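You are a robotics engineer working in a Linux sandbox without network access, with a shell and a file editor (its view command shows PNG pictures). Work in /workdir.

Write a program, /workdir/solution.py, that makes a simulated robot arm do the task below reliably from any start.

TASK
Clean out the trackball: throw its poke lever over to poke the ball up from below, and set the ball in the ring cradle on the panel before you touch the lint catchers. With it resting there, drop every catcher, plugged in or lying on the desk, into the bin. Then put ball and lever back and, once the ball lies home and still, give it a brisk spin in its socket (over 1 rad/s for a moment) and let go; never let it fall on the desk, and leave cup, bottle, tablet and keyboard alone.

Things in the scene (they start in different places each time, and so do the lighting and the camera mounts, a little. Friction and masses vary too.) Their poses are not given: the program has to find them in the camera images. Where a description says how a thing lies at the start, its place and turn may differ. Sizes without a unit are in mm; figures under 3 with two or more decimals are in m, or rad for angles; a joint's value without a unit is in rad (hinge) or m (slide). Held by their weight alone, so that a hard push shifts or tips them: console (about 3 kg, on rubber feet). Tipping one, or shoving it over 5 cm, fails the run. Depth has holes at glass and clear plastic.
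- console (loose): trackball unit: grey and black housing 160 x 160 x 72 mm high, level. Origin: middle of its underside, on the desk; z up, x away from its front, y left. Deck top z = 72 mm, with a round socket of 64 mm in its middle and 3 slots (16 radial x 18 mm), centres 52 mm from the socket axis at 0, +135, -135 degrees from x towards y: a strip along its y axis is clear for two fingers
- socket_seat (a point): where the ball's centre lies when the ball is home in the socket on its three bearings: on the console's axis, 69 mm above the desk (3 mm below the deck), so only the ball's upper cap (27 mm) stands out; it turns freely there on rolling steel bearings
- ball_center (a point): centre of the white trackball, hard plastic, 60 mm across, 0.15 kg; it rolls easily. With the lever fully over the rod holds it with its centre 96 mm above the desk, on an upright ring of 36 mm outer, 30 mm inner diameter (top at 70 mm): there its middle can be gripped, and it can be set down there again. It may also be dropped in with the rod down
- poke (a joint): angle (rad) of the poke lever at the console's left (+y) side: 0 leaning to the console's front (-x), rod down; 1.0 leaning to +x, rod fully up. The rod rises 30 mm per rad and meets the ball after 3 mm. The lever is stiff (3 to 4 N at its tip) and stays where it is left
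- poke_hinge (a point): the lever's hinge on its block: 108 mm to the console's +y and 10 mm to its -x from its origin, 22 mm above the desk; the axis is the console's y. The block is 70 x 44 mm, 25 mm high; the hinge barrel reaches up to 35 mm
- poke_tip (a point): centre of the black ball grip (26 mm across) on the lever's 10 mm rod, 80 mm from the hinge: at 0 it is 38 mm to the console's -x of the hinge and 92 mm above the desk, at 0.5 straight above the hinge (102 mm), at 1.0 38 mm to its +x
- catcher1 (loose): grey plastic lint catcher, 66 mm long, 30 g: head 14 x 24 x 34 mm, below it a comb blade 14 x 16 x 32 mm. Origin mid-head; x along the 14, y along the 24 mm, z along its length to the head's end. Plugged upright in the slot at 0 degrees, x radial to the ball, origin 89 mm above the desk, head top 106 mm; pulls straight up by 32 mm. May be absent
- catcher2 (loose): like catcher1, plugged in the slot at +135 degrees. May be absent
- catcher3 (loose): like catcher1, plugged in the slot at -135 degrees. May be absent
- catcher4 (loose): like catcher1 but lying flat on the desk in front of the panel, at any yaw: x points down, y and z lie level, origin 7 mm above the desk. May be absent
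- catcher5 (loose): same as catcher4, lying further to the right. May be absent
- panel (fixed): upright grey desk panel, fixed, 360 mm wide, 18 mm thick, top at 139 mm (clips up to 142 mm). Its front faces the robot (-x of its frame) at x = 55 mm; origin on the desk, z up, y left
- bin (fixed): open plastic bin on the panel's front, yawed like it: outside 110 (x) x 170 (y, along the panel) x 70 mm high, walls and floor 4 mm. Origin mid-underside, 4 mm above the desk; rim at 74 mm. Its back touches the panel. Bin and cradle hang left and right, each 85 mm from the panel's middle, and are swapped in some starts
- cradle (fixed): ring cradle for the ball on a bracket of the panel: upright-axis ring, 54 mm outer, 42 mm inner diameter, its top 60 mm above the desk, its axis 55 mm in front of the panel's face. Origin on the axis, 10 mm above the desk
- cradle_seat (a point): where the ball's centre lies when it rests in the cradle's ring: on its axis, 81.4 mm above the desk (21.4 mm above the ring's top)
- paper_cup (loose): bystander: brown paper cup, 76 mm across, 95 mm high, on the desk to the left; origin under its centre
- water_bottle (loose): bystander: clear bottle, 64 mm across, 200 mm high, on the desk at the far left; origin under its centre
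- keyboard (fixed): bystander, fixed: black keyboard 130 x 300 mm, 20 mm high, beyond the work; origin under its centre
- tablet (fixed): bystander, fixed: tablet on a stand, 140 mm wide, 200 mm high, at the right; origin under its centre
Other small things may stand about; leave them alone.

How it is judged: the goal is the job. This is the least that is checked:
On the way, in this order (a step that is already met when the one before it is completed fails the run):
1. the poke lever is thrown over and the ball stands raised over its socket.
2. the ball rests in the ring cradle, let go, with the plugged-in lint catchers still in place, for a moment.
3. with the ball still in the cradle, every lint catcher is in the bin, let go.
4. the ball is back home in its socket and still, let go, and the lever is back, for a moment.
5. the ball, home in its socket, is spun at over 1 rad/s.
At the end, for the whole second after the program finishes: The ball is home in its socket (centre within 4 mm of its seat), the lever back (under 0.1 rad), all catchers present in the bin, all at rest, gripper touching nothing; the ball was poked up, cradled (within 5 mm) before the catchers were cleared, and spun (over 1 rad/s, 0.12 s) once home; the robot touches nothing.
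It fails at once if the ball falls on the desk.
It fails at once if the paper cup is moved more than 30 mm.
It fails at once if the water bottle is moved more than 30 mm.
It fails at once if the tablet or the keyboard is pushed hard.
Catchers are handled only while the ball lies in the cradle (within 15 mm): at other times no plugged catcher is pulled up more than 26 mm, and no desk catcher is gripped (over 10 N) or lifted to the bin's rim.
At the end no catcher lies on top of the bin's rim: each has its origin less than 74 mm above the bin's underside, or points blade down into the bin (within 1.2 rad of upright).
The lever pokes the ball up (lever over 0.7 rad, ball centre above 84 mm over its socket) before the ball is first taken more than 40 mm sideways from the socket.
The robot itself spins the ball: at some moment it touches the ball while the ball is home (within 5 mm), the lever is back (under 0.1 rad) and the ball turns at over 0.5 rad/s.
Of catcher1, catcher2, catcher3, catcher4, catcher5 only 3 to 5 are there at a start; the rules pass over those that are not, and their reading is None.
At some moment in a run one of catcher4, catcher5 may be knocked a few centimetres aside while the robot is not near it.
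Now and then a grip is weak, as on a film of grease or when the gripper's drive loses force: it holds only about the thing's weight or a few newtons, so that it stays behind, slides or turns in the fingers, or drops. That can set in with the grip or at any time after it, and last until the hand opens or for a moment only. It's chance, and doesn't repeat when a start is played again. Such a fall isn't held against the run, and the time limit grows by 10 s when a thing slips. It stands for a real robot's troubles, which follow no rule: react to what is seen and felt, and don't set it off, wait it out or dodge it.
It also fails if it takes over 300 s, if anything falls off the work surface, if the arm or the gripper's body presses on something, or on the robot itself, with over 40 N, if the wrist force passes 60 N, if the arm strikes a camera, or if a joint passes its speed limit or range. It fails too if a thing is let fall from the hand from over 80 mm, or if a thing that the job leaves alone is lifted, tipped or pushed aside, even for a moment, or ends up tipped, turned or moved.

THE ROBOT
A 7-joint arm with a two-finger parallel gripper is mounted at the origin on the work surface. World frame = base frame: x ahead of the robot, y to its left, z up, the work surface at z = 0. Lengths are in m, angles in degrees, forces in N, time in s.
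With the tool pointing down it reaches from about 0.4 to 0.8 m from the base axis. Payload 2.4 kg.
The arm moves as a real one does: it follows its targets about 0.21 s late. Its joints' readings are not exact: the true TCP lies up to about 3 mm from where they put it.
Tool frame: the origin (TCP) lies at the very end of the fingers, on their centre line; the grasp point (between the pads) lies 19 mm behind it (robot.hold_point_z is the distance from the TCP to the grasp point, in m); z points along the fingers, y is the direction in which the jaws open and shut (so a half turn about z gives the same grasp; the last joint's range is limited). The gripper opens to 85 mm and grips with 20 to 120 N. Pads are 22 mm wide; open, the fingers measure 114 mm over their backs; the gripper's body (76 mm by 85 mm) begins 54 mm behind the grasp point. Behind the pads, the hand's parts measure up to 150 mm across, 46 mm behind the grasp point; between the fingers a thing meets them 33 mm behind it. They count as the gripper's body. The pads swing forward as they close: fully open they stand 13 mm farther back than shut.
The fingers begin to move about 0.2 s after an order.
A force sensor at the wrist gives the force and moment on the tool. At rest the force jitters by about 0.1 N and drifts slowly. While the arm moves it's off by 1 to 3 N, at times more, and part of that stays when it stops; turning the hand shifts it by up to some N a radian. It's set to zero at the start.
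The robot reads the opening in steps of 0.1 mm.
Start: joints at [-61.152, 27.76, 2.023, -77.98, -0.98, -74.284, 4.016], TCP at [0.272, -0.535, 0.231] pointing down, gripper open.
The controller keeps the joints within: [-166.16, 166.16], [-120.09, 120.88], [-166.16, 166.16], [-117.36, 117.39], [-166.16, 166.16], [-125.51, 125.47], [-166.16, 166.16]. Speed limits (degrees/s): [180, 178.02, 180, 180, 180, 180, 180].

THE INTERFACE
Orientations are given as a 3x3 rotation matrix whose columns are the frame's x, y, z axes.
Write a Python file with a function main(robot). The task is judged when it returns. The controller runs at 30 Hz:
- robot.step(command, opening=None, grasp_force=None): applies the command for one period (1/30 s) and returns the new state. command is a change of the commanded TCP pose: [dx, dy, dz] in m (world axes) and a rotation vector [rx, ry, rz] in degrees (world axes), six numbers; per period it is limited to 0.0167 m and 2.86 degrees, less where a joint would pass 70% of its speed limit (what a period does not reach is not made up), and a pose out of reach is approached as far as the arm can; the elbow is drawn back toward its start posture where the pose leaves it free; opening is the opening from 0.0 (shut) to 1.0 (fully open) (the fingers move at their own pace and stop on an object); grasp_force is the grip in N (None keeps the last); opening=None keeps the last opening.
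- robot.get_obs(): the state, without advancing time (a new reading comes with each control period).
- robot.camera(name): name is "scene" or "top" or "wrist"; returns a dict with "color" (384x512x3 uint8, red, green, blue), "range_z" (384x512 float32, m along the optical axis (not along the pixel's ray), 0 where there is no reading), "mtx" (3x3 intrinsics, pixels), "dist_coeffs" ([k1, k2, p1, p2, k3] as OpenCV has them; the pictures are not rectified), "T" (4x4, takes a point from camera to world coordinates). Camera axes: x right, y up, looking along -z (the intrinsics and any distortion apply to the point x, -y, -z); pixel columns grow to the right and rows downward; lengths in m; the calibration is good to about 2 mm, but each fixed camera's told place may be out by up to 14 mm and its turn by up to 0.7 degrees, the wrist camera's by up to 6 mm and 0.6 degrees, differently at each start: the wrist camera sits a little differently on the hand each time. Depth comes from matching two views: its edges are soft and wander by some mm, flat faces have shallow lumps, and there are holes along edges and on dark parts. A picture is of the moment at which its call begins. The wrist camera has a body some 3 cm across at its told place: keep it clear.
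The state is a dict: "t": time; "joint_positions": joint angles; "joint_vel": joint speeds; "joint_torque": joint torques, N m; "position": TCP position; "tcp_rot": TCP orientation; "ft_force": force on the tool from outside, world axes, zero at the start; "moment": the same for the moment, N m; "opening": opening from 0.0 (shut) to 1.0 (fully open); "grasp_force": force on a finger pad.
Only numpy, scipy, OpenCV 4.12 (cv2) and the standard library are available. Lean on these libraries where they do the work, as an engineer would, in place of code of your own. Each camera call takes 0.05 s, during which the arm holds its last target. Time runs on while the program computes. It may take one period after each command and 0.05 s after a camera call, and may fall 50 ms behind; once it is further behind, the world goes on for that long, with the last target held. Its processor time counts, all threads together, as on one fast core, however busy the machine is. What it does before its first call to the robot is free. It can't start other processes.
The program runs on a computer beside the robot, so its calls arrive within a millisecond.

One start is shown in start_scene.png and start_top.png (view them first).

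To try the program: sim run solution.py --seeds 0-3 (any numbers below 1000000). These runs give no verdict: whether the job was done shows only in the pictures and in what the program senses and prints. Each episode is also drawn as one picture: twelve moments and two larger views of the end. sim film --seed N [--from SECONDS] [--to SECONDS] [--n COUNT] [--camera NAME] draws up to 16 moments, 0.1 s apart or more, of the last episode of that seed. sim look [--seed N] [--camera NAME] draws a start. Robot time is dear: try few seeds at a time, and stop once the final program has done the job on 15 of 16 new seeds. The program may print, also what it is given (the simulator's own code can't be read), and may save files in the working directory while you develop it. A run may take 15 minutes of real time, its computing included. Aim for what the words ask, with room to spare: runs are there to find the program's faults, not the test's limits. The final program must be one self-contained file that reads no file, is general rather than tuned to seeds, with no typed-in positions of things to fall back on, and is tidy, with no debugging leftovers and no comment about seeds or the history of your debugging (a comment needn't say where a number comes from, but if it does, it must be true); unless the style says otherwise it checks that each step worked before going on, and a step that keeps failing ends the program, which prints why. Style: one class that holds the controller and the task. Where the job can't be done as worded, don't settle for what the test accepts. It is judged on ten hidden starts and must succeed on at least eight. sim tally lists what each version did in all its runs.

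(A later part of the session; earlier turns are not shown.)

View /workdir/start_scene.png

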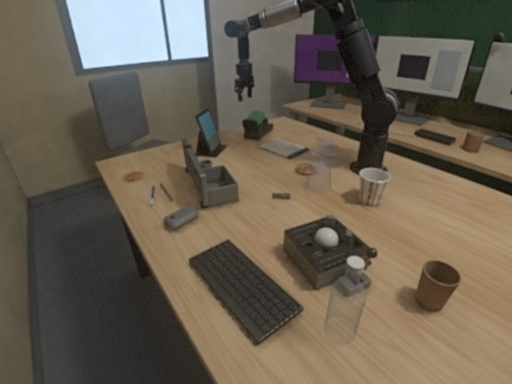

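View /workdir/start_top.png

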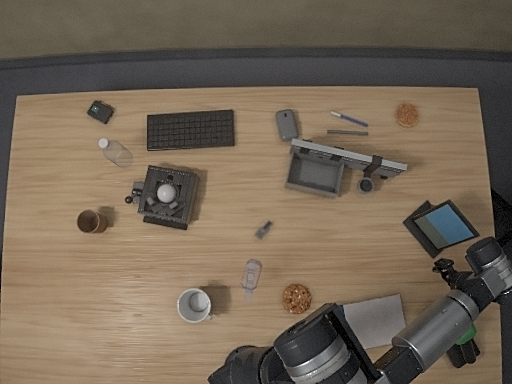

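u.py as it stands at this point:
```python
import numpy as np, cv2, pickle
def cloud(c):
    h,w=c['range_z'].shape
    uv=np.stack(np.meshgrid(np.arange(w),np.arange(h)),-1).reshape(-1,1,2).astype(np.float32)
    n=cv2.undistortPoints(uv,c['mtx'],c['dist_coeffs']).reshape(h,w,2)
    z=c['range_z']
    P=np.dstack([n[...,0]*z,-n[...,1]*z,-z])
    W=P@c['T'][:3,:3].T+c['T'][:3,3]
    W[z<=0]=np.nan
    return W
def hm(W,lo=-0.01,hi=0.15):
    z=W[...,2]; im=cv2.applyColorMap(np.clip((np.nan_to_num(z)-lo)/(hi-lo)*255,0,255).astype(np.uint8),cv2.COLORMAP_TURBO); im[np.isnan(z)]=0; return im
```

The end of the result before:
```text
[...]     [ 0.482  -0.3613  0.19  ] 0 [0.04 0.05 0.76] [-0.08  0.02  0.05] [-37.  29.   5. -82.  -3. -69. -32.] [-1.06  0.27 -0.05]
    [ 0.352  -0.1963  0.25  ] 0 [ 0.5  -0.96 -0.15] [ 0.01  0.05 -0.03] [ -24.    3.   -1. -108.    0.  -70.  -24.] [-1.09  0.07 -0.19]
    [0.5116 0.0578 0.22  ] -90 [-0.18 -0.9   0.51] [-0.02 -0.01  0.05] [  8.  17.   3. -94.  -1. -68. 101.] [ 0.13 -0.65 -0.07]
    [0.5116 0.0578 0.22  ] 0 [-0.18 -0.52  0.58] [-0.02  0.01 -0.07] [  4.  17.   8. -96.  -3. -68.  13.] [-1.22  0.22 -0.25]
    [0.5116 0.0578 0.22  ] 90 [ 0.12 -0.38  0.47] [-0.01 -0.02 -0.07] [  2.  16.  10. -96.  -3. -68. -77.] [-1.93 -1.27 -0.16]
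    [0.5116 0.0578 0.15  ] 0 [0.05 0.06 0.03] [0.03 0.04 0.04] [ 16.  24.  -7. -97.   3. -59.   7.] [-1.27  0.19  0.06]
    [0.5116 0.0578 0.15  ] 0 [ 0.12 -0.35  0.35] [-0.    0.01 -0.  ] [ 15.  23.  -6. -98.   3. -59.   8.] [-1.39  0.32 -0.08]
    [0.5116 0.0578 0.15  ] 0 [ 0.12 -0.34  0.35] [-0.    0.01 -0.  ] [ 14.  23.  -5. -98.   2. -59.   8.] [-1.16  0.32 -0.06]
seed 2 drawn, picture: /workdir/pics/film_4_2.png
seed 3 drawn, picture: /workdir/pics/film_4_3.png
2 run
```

```bash
cd /workdir; ls d; python3 -c "
from u import *
d=pickle.load(open('d/w0.pkl','rb'))
r=[np.hstack([c['color'][...,::-1],hm(cloud(c))]) for o,c in d['views']]
cv2.imwrite('m2.png',np.vstack([np.hstack([r[1],r[2]]),np.hstack([r[3],r[4]]),np.hstack([r[5],r[6]]),np.hstack([r[8],r[10]])]))
"
```

View /workdir/m2.png

View /workdir/pics/film_4_2.png

```text
cap0.pkl
cap1.pkl
w0.pkl
w1.pkl
```

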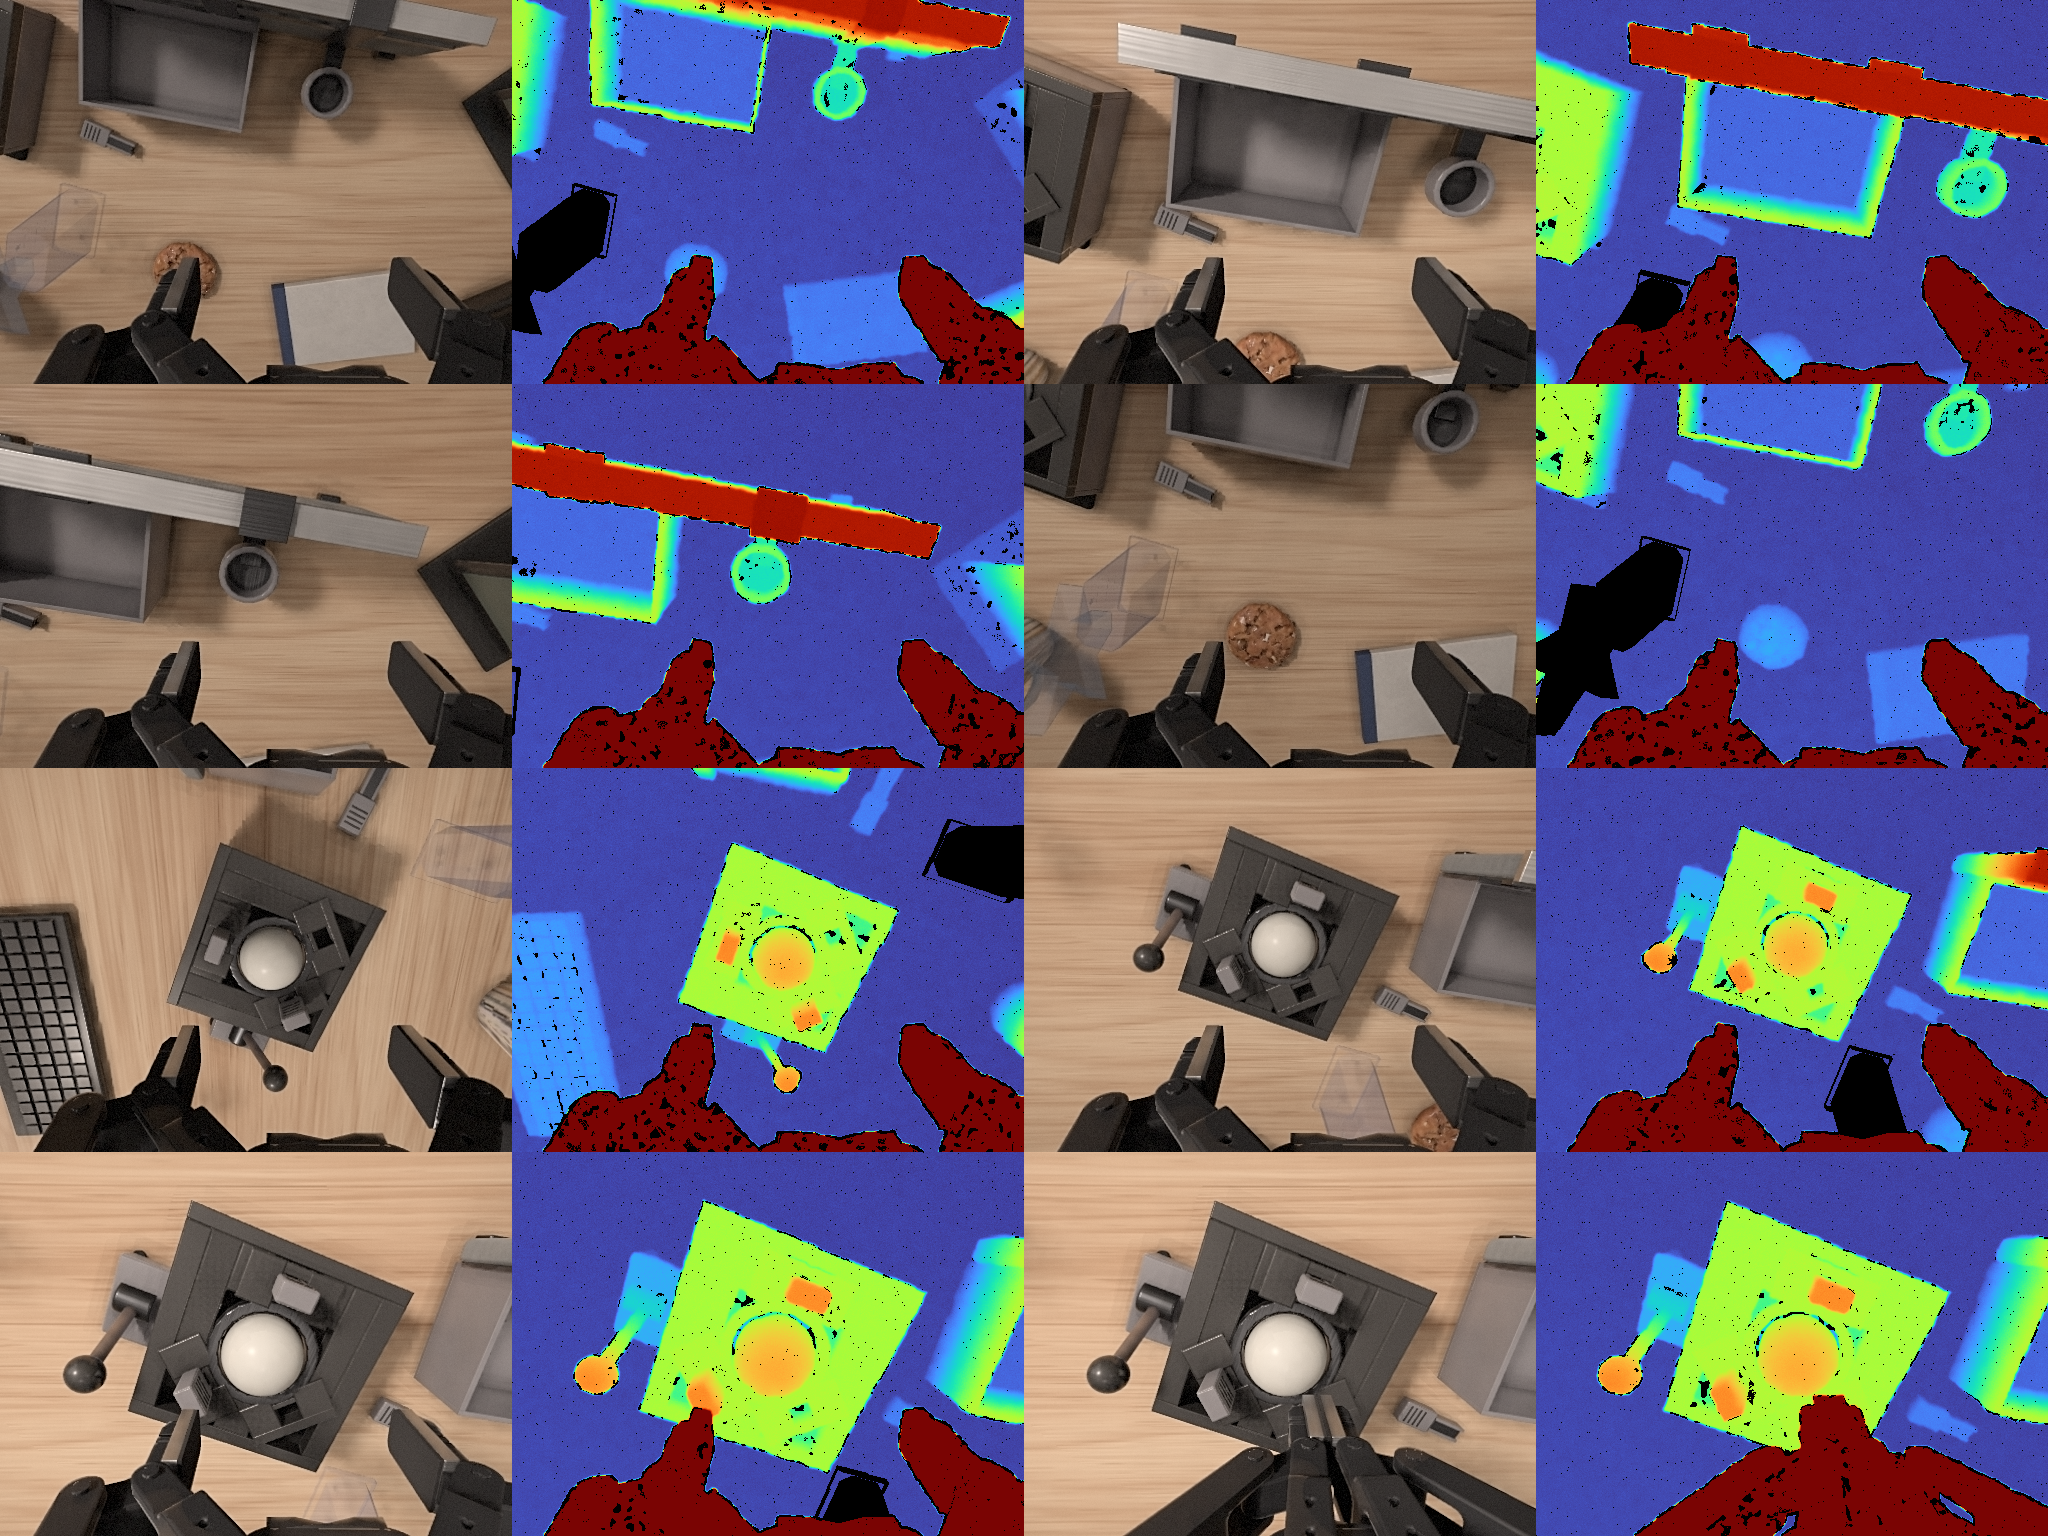

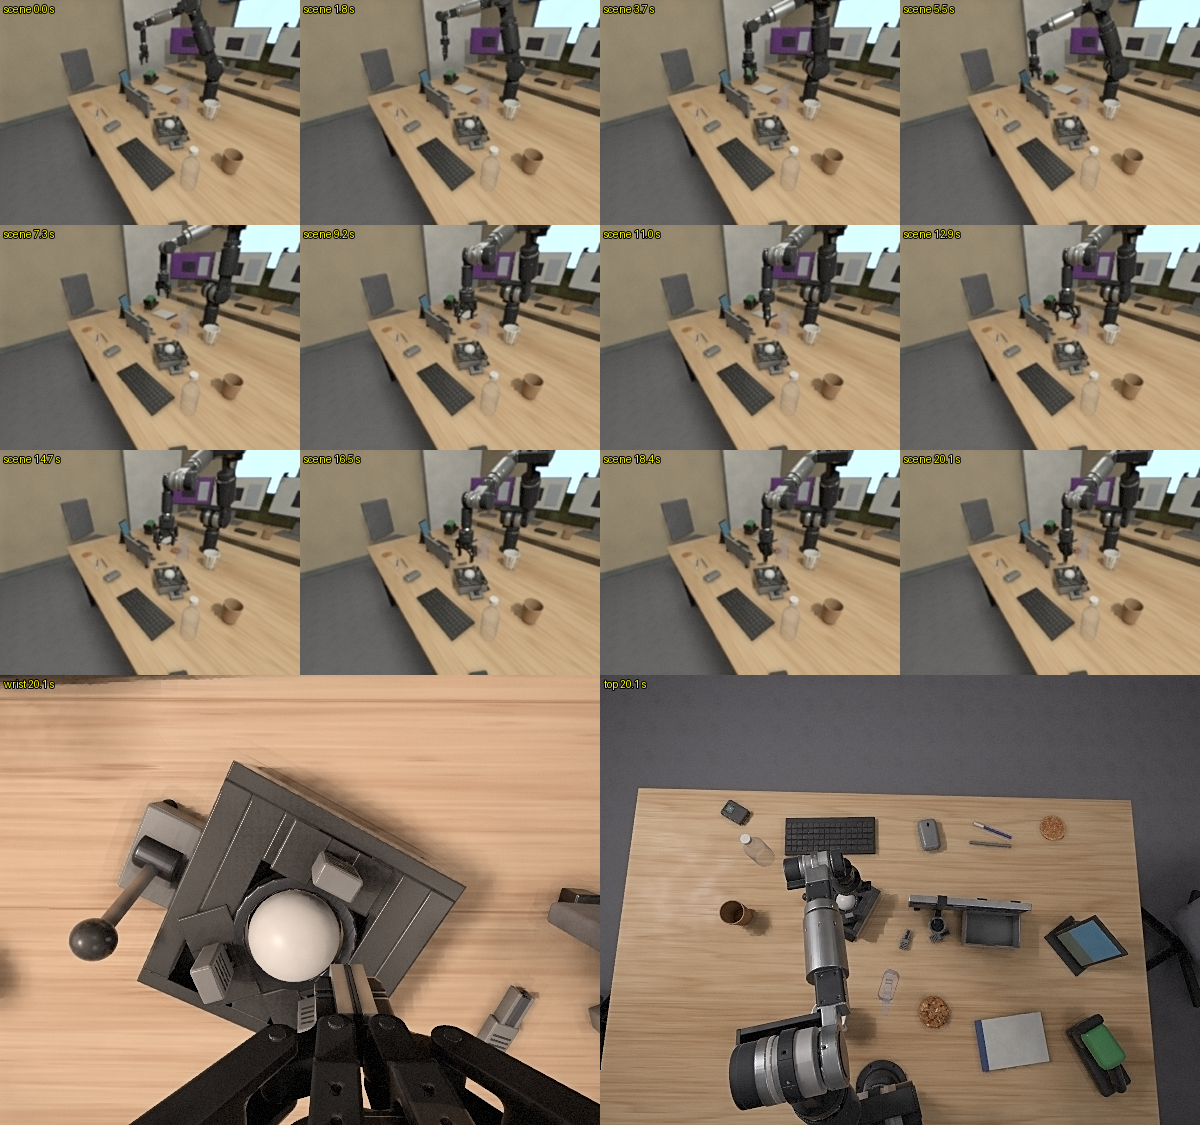

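```bash
cd /workdir; cat > an.py <<'E'
from u import *
from scipy.optimize import least_squares
np.set_printoptions(precision=2,suppress=True,linewidth=150)
for f in ('w0','w1'):
    d=pickle.load(open(f'd/{f}.pkl','rb'))
    for i,(o,c) in enumerate(d['views']):
        W=cloud(c); P=W[np.isfinite(W[...,2])]; m=np.abs(P[:,2])<.015
        ctr=o['position'][:2]
        for t in (.005,.003,.002):
            A=np.c_[P[m,:2]-ctr,np.ones(m.sum())]; k=np.linalg.lstsq(A,P[m,2],rcond=None)[0]
            r=P[:,2]-(P[:,:2]-ctr)@k[:2]-k[2]; m=np.abs(r)<t
        s=''
        if i>=5:
            q=P[(np.linalg.norm(P[:,:2]-ctr,axis=1)<.036)&(r>.08)&(r<.102)]
            x=least_squares(lambda x:np.linalg.norm(q-x,axis=1)-.03,[*ctr,.069],loss='cauchy',f_scale=.001).x
            y=least_squares(lambda x:np.linalg.norm(q-x[:3],axis=1)-x[3],[*x,.03],loss='cauchy',f_scale=.0005).x
            dk=r[(np.linalg.norm(P[:,:2]-ctr,axis=1)<.08)&(r>.065)&(r<.078)]
            s=f'ball {x*1000} free {y*1000} deck {np.median(dk)*1000:.2f}'
        T=np.eye(4);T[:3,:3]=o['tcp_rot'];T[:3,3]=o['position']
        print(i,'slope(tool)',(o['tcp_rot'][:2,:2].T@k[:2])*1000,'z',round(k[2]*1000,2),'sd',round(r[m].std()*1000,2),(np.linalg.inv(T)@c['T'])[:3,3]*1000,s)
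    ims=[]
    for i in (8,10):
        o,c=d['views'][i]; W=cloud(c); P=W[np.isfinite(W[...,2])]; Q=(P-o['position'])@o['tcp_rot']; Q=Q[Q[:,2]<.01]
        for a in (1,0):
            im=np.zeros((500,760,3),np.uint8)
            for g in range(-90,91,10): cv2.line(im,(380+4*g,0),(380+4*g,500),(60,60,60) if g else (0,0,200))
            for g in range(-110,11,10): cv2.line(im,(0,450+4*g),(760,450+4*g),(60,60,60) if g else (0,0,200))
            im[np.clip(450+Q[:,2]*4000,0,499).astype(int),np.clip(380+Q[:,a]*4000,0,759).astype(int)]=255
            ims.append(im)
    cv2.imwrite(f'h{f}.png',np.vstack([np.hstack(ims[:2]),np.hstack(ims[2:])]))
L=d['log']; c=np.cumsum([l[0][:3] for l in L],0); p=np.array([l[1]['position'] for l in L])
print(np.c_[c[:30,2]*1000,(p[:30,2]-.2309)*1000,[l[1]['t'] for l in L[:30]],[l[1]['ft_force'] for l in L[:30]]])
print([ (round(l[1]['opening'],3),round(l[1]['grasp_force'],1)) for l in L[-54:]])
E
python3 an.py
```

View /workdir/hw0.png

```text
0 slope(tool) [-2.93 -1.99] z 1.4 sd 0.82 [  81.8   -18.56 -141.53] 
1 slope(tool) [-3.54 -2.22] z 1.55 sd 0.81 [  81.8   -18.56 -141.54] 
2 slope(tool) [-3.2  -2.37] z 1.43 sd 0.73 [  81.8   -18.56 -141.53] 
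3 slope(tool) [-3.62 -2.89] z 1.33 sd 0.74 [  81.8   -18.56 -141.53] 
4 slope(tool) [-3.86 -1.89] z 1.51 sd 0.78 [  81.8   -18.56 -141.53] 
5 slope(tool) [-0.4  -3.34] z 1.41 sd 0.77 [  81.79  -18.56 -141.53] ball [512.17  68.69  70.51] free [512.16  68.63  70.81  29.77] deck 71.13
6 slope(tool) [-2.54 -1.67] z 1.42 sd 0.76 [  81.8   -18.56 -141.53] ball [512.79  69.74  70.43] free [512.82  69.73  70.72  29.77] deck 71.12
7 slope(tool) [-4.18 -3.9 ] z 1.46 sd 0.77 [  81.8   -18.56 -141.53] ball [511.95  69.83  70.33] free [511.96  69.83  70.83  29.6 ] deck 71.31
8 slope(tool) [-2.93 -2.04] z 1.29 sd 0.71 [  81.79  -18.57 -141.53] ball [512.79  69.6   70.26] free [512.83  69.58  70.48  29.82] deck 71.12
9 slope(tool) [-3.05 -2.02] z 1.31 sd 0.71 [  81.8   -18.56 -141.54] ball [512.88  69.57  70.28] free [512.93  69.55  70.6   29.74] deck 71.03
10 slope(tool) [-2.94 -1.97] z 1.32 sd 0.71 [  81.8   -18.56 -141.53] ball [512.86  69.57  70.31] free [512.93  69.55  70.72  29.67] deck 71.04
0 slope(tool) [0.08 7.48] z -2.99 sd 0.82 [  81.79  -18.57 -141.54] 
1 slope(tool) [-0.54  7.6 ] z -2.83 sd 0.81 [  81.79  -18.57 -141.53] 
2 slope(tool) [-0.29  7.27] z -2.64 sd 0.74 [  81.79  -18.57 -141.53] 
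3 slope(tool) [-0.55  6.76] z -2.73 sd 0.74 [  81.79  -18.57 -141.53] 
4 slope(tool) [-0.42  8.17] z -2.69 sd 0.79 [  81.79  -18.57 -141.54] 
5 slope(tool) [2.46 6.21] z -2.79 sd 0.76 [  81.79  -18.57 -141.53] ball [558.58 126.36  66.32] free [558.74 125.97  66.98  29.31] deck 71.17
6 slope(tool) [0.66 7.58] z -2.75 sd 0.76 [  81.79  -18.57 -141.54] ball [556.33 120.4   66.28] free [556.68 120.12  67.19  29.14] deck 71.19
7 slope(tool) [-0.81  5.92] z -2.71 sd 0.76 [  81.79  -18.57 -141.53] ball [562.38 117.81  66.27] free [562.42 117.7   66.71  29.62] deck 71.40
8 slope(tool) [0.07 7.39] z -2.67 sd 0.71 [  81.79  -18.57 -141.53] ball [556.14 120.6   66.17] free [556.31 120.44  66.67  29.53] deck 71.14
9 slope(tool) [0.23 7.35] z -2.67 sd 0.72 [  81.79  -18.57 -141.53] ball [556.15 120.7   66.21] free [556.46 120.43  67.03  29.22] deck 71.07
10 slope(tool) [0.14 7.39] z -2.66 sd 0.71 [  81.79  -18.57 -141.53] ball [556.2  120.78  66.18] free [556.53 120.5   67.09  29.14] deck 71.06
[[ 1.02  0.01  0.13  0.01 -0.02 -0.01]
 [ 4.02  0.01  0.17 -0.02  0.04 -0.01]
 [ 8.79  0.06  0.2   0.01 -0.18 -0.2 ]
 [15.    0.33  0.23  0.06 -0.06 -0.56]
 [22.24  1.22  0.27  0.08 -0.29 -0.82]
 [30.    3.05  0.3  -0.19  0.04 -1.21]
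 [37.76  5.98  0.33 -0.25  0.11 -1.32]
 [45.   10.    0.37 -0.54 -0.12 -1.35]
 [51.21 14.97  0.4  -0.4   0.06 -1.25]
 [55.98 20.61  0.43 -0.19 -0.34 -1.15]
 [58.98 26.61  0.47  0.57  0.11 -0.79]
 [60.   32.61  0.5   0.09 -0.27  0.03]
 [60.   38.3   0.53  0.19 -0.07  0.42]
 [60.   43.39  0.57  0.24  0.45  0.62]
 [60.   47.63  0.6  -0.23  0.09  0.65]
 [60.   50.94  0.63 -0.29  0.36  0.57]
 [60.   53.37  0.67  0.12  0.36  0.46]
 [60.   55.08  0.7   0.38  0.15  0.47]
 [60.   56.25  0.73  0.05 -0.19  0.15]
 [60.   57.05  0.77  0.05 -0.28 -0.07]
 [60.   57.62  0.8  -0.1  -0.08  0.24]
 [60.   58.05  0.83  0.03 -0.22 -0.02]
 [60.   58.39  0.87  0.07 -0.22 -0.06]
 [60.   58.68  0.9   0.02 -0.12 -0.02]
 [60.   58.94  0.93 -0.14 -0.15 -0.08]
 [60.   59.15  0.97 -0.1  -0.05  0.07]
 [60.   59.35  1.   -0.06  0.01  0.06]
 [59.99 59.72  1.08  0.11 -0.19 -0.03]
 [59.95 59.83  1.12  0.07 -0.18  0.06]
 [59.89 59.92  1.15 -0.12 -0.25  0.07]]
[(1.0, 0.0), (1.0, 0.0), (1.0, 0.0), (1.0, 0.0), (1.0, 0.0), (1.0, 0.0), (0.961, 0.0), (0.91, 0.0), (0.857, 0.0), (0.804, 0.0), (0.749, 0.0), (0.691, 0.0), (0.634, 0.0), (0.574, 0.0), (0.515, 0.0), (0.453, 0.0), (0.393, 0.0), (0.33, 0.0), (0.268, 0.0), (0.205, 0.0), (0.144, 0.0), (0.084, 0.0), (0.026, 0.0), (0.002, 0.0), (0.0, 0.0), (0.0, 0.0), (0.0, 0.0), (0.0, 0.0), (0.0, 0.0), (0.0, 0.0), (0.0, 0.0), (0.0, 0.0), (0.0, 0.0), (0.0, 0.0), (0.0, 0.0), (0.0, 0.0), (0.0, 0.0), (0.0, 0.0), (0.0, 0.0), (0.0, 0.0), (0.0, 0.0), (0.0, 0.0), (0.0, 0.0), (0.0, 0.0), (0.0, 0.0), (0.0, 0.0), (0.0, 0.0), (0.0, 0.0), (0.0, 0.0), (0.0, 0.0), (0.0, 0.0), (0.0, 0.0), (0.0, 0.0), (0.0, 0.0)]
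```

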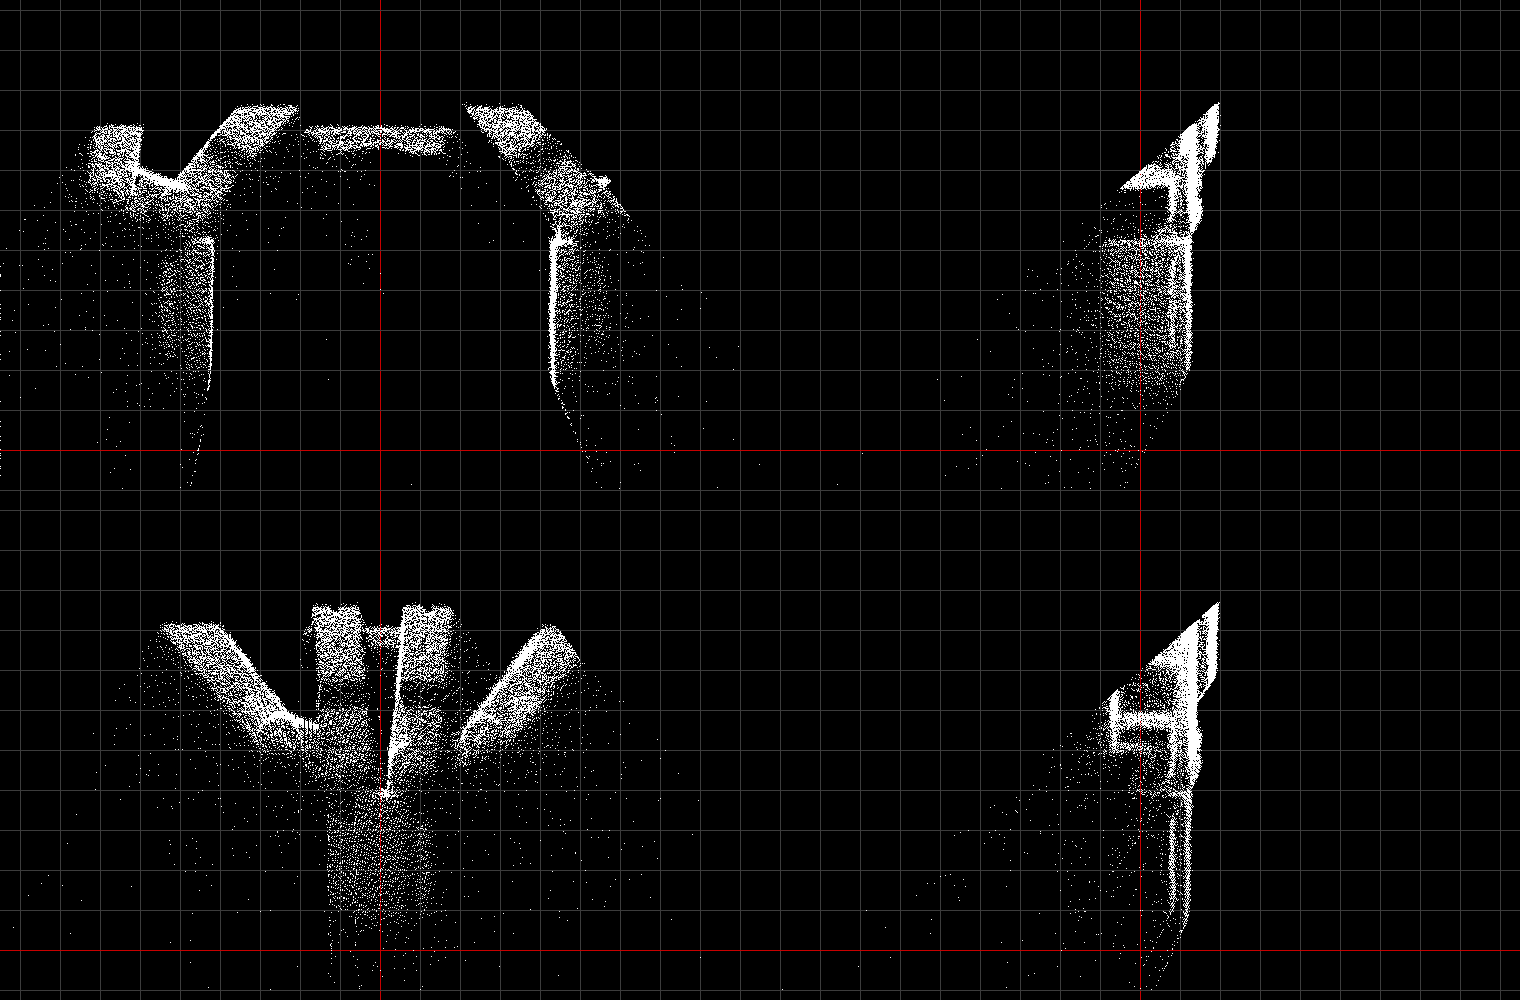

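```bash
cd /workdir; cat > an2.py <<'E'
from u import *
from scipy import ndimage as ni
import time
d=pickle.load(open('d/w0.pkl','rb'))
g=np.mean([d['views'][i][1]['color'][150:255,210:315].astype(float).mean(2) for i in (8,9,10)],0)
hp=np.clip(128+15*(cv2.GaussianBlur(g,(0,0),.8)-cv2.GaussianBlur(g,(0,0),3)),0,255).astype(np.uint8)
out=[cv2.cvtColor(cv2.resize(hp,(600,600)),cv2.COLOR_GRAY2BGR)]
def proj(c,P):
    Q=(P-c['T'][:3,3])@c['T'][:3,:3]; x=Q[:,0]/-Q[:,2]; y=Q[:,1]/Q[:,2]; r=1+c['dist_coeffs'][0]*(x*x+y*y)
    return np.clip(np.round(c['mtx'][1,1]*y*r+c['mtx'][1,2]),0,383).astype(int),np.clip(np.round(c['mtx'][0,0]*x*r+c['mtx'][0,2]),0,511).astype(int)
for f in ('w0','w1'):
    d=pickle.load(open(f'd/{f}.pkl','rb'))
    G=np.stack(np.meshgrid(np.arange(.2,.9,.006),np.arange(-.5,.6,.006),np.arange(0,.3,.006),indexing='ij'),-1); P=G.reshape(-1,3); m=np.ones(len(P),bool)
    for n in ('top','scene'):
        h=ni.binary_dilation(ni.binary_opening(d[n]['range_z']==0,np.ones((4,4))),iterations=4); m&=h[proj(d[n],P)]
    L,n=ni.label(m.reshape(G.shape[:3]))
    for j in range(1,n+1):
        p=G[L==j]; print(len(p),p.min(0),p.max(0))
out.append(cv2.resize(d['scene']['color'][110:230,260:380,::-1],(600,600),interpolation=cv2.INTER_CUBIC))
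out.append(cv2.resize(d['views'][3][1]['color'][:300,100:400,::-1],(600,600),interpolation=cv2.INTER_CUBIC))
out.append(cv2.resize(d['views'][2][1]['color'][:300,100:400,::-1],(600,600),interpolation=cv2.INTER_CUBIC))
cv2.imwrite('m.png',np.vstack([np.hstack(out[:2]),np.hstack(out[2:])]))
E
python3 an2.py
```

View /workdir/m.png

```text
39 [ 0.2   -0.176  0.204] [ 0.206 -0.152  0.246]
7690 [ 0.2   -0.068  0.   ] [0.362 0.016 0.228]
39 [ 0.224 -0.02   0.216] [0.248 0.004 0.246]
189 [0.23  0.076 0.21 ] [0.266 0.106 0.264]
224 [ 0.308 -0.062  0.258] [ 0.362 -0.014  0.294]
843 [0.398 0.034 0.042] [0.434 0.076 0.264]
418 [0.596 0.256 0.24 ] [0.674 0.322 0.294]
4741 [0.62  0.328 0.   ] [0.746 0.442 0.168]
337 [0.77  0.418 0.156] [0.824 0.472 0.264]
1 [ 0.806 -0.128  0.288] [ 0.806 -0.128  0.288]
39 [ 0.806 -0.116  0.288] [ 0.818 -0.056  0.294]
463 [0.806 0.442 0.216] [0.854 0.502 0.294]
1 [0.812 0.442 0.282] [0.812 0.442 0.282]
378 [ 0.836 -0.29   0.198] [ 0.872 -0.164  0.264]
209 [ 0.842 -0.38   0.18 ] [ 0.872 -0.296  0.228]
1 [ 0.86 -0.38  0.18] [ 0.86 -0.38  0.18]
164 [ 0.878 -0.5    0.12 ] [ 0.896 -0.434  0.18 ]
3 [ 0.896 -0.386  0.174] [ 0.896 -0.38   0.18 ]
61 [ 0.2   -0.176  0.162] [ 0.212 -0.146  0.21 ]
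2 [ 0.2   -0.134  0.174] [ 0.2   -0.134  0.18 ]
1 [ 0.212 -0.2    0.186] [ 0.212 -0.2    0.186]
1 [ 0.212 -0.164  0.216] [ 0.212 -0.164  0.216]
8209 [ 0.212 -0.056  0.   ] [0.374 0.028 0.264]
2 [ 0.218 -0.194  0.186] [ 0.218 -0.194  0.192]
1 [ 0.224 -0.188  0.192] [ 0.224 -0.188  0.192]
226 [ 0.32  -0.05   0.228] [ 0.368 -0.002  0.282]
35 [ 0.416 -0.5    0.234] [ 0.434 -0.47   0.27 ]
1 [ 0.434 -0.5    0.168] [ 0.434 -0.5    0.168]
3 [ 0.44  -0.5    0.192] [ 0.44  -0.5    0.204]
1 [0.5   0.136 0.288] [0.5   0.136 0.288]
385 [0.506 0.13  0.132] [0.554 0.172 0.27 ]
2 [0.506 0.142 0.282] [0.506 0.142 0.288]
1 [0.512 0.148 0.282] [0.512 0.148 0.282]
365 [0.62  0.28  0.258] [0.704 0.34  0.294]
4260 [0.656 0.358 0.   ] [0.782 0.466 0.186]
390 [0.782 0.436 0.15 ] [0.842 0.49  0.264]
24 [ 0.812 -0.08   0.288] [ 0.824 -0.026  0.294]
64 [0.824 0.496 0.252] [0.86  0.52  0.294]
441 [ 0.878 -0.5    0.096] [ 0.896 -0.332  0.192]
```

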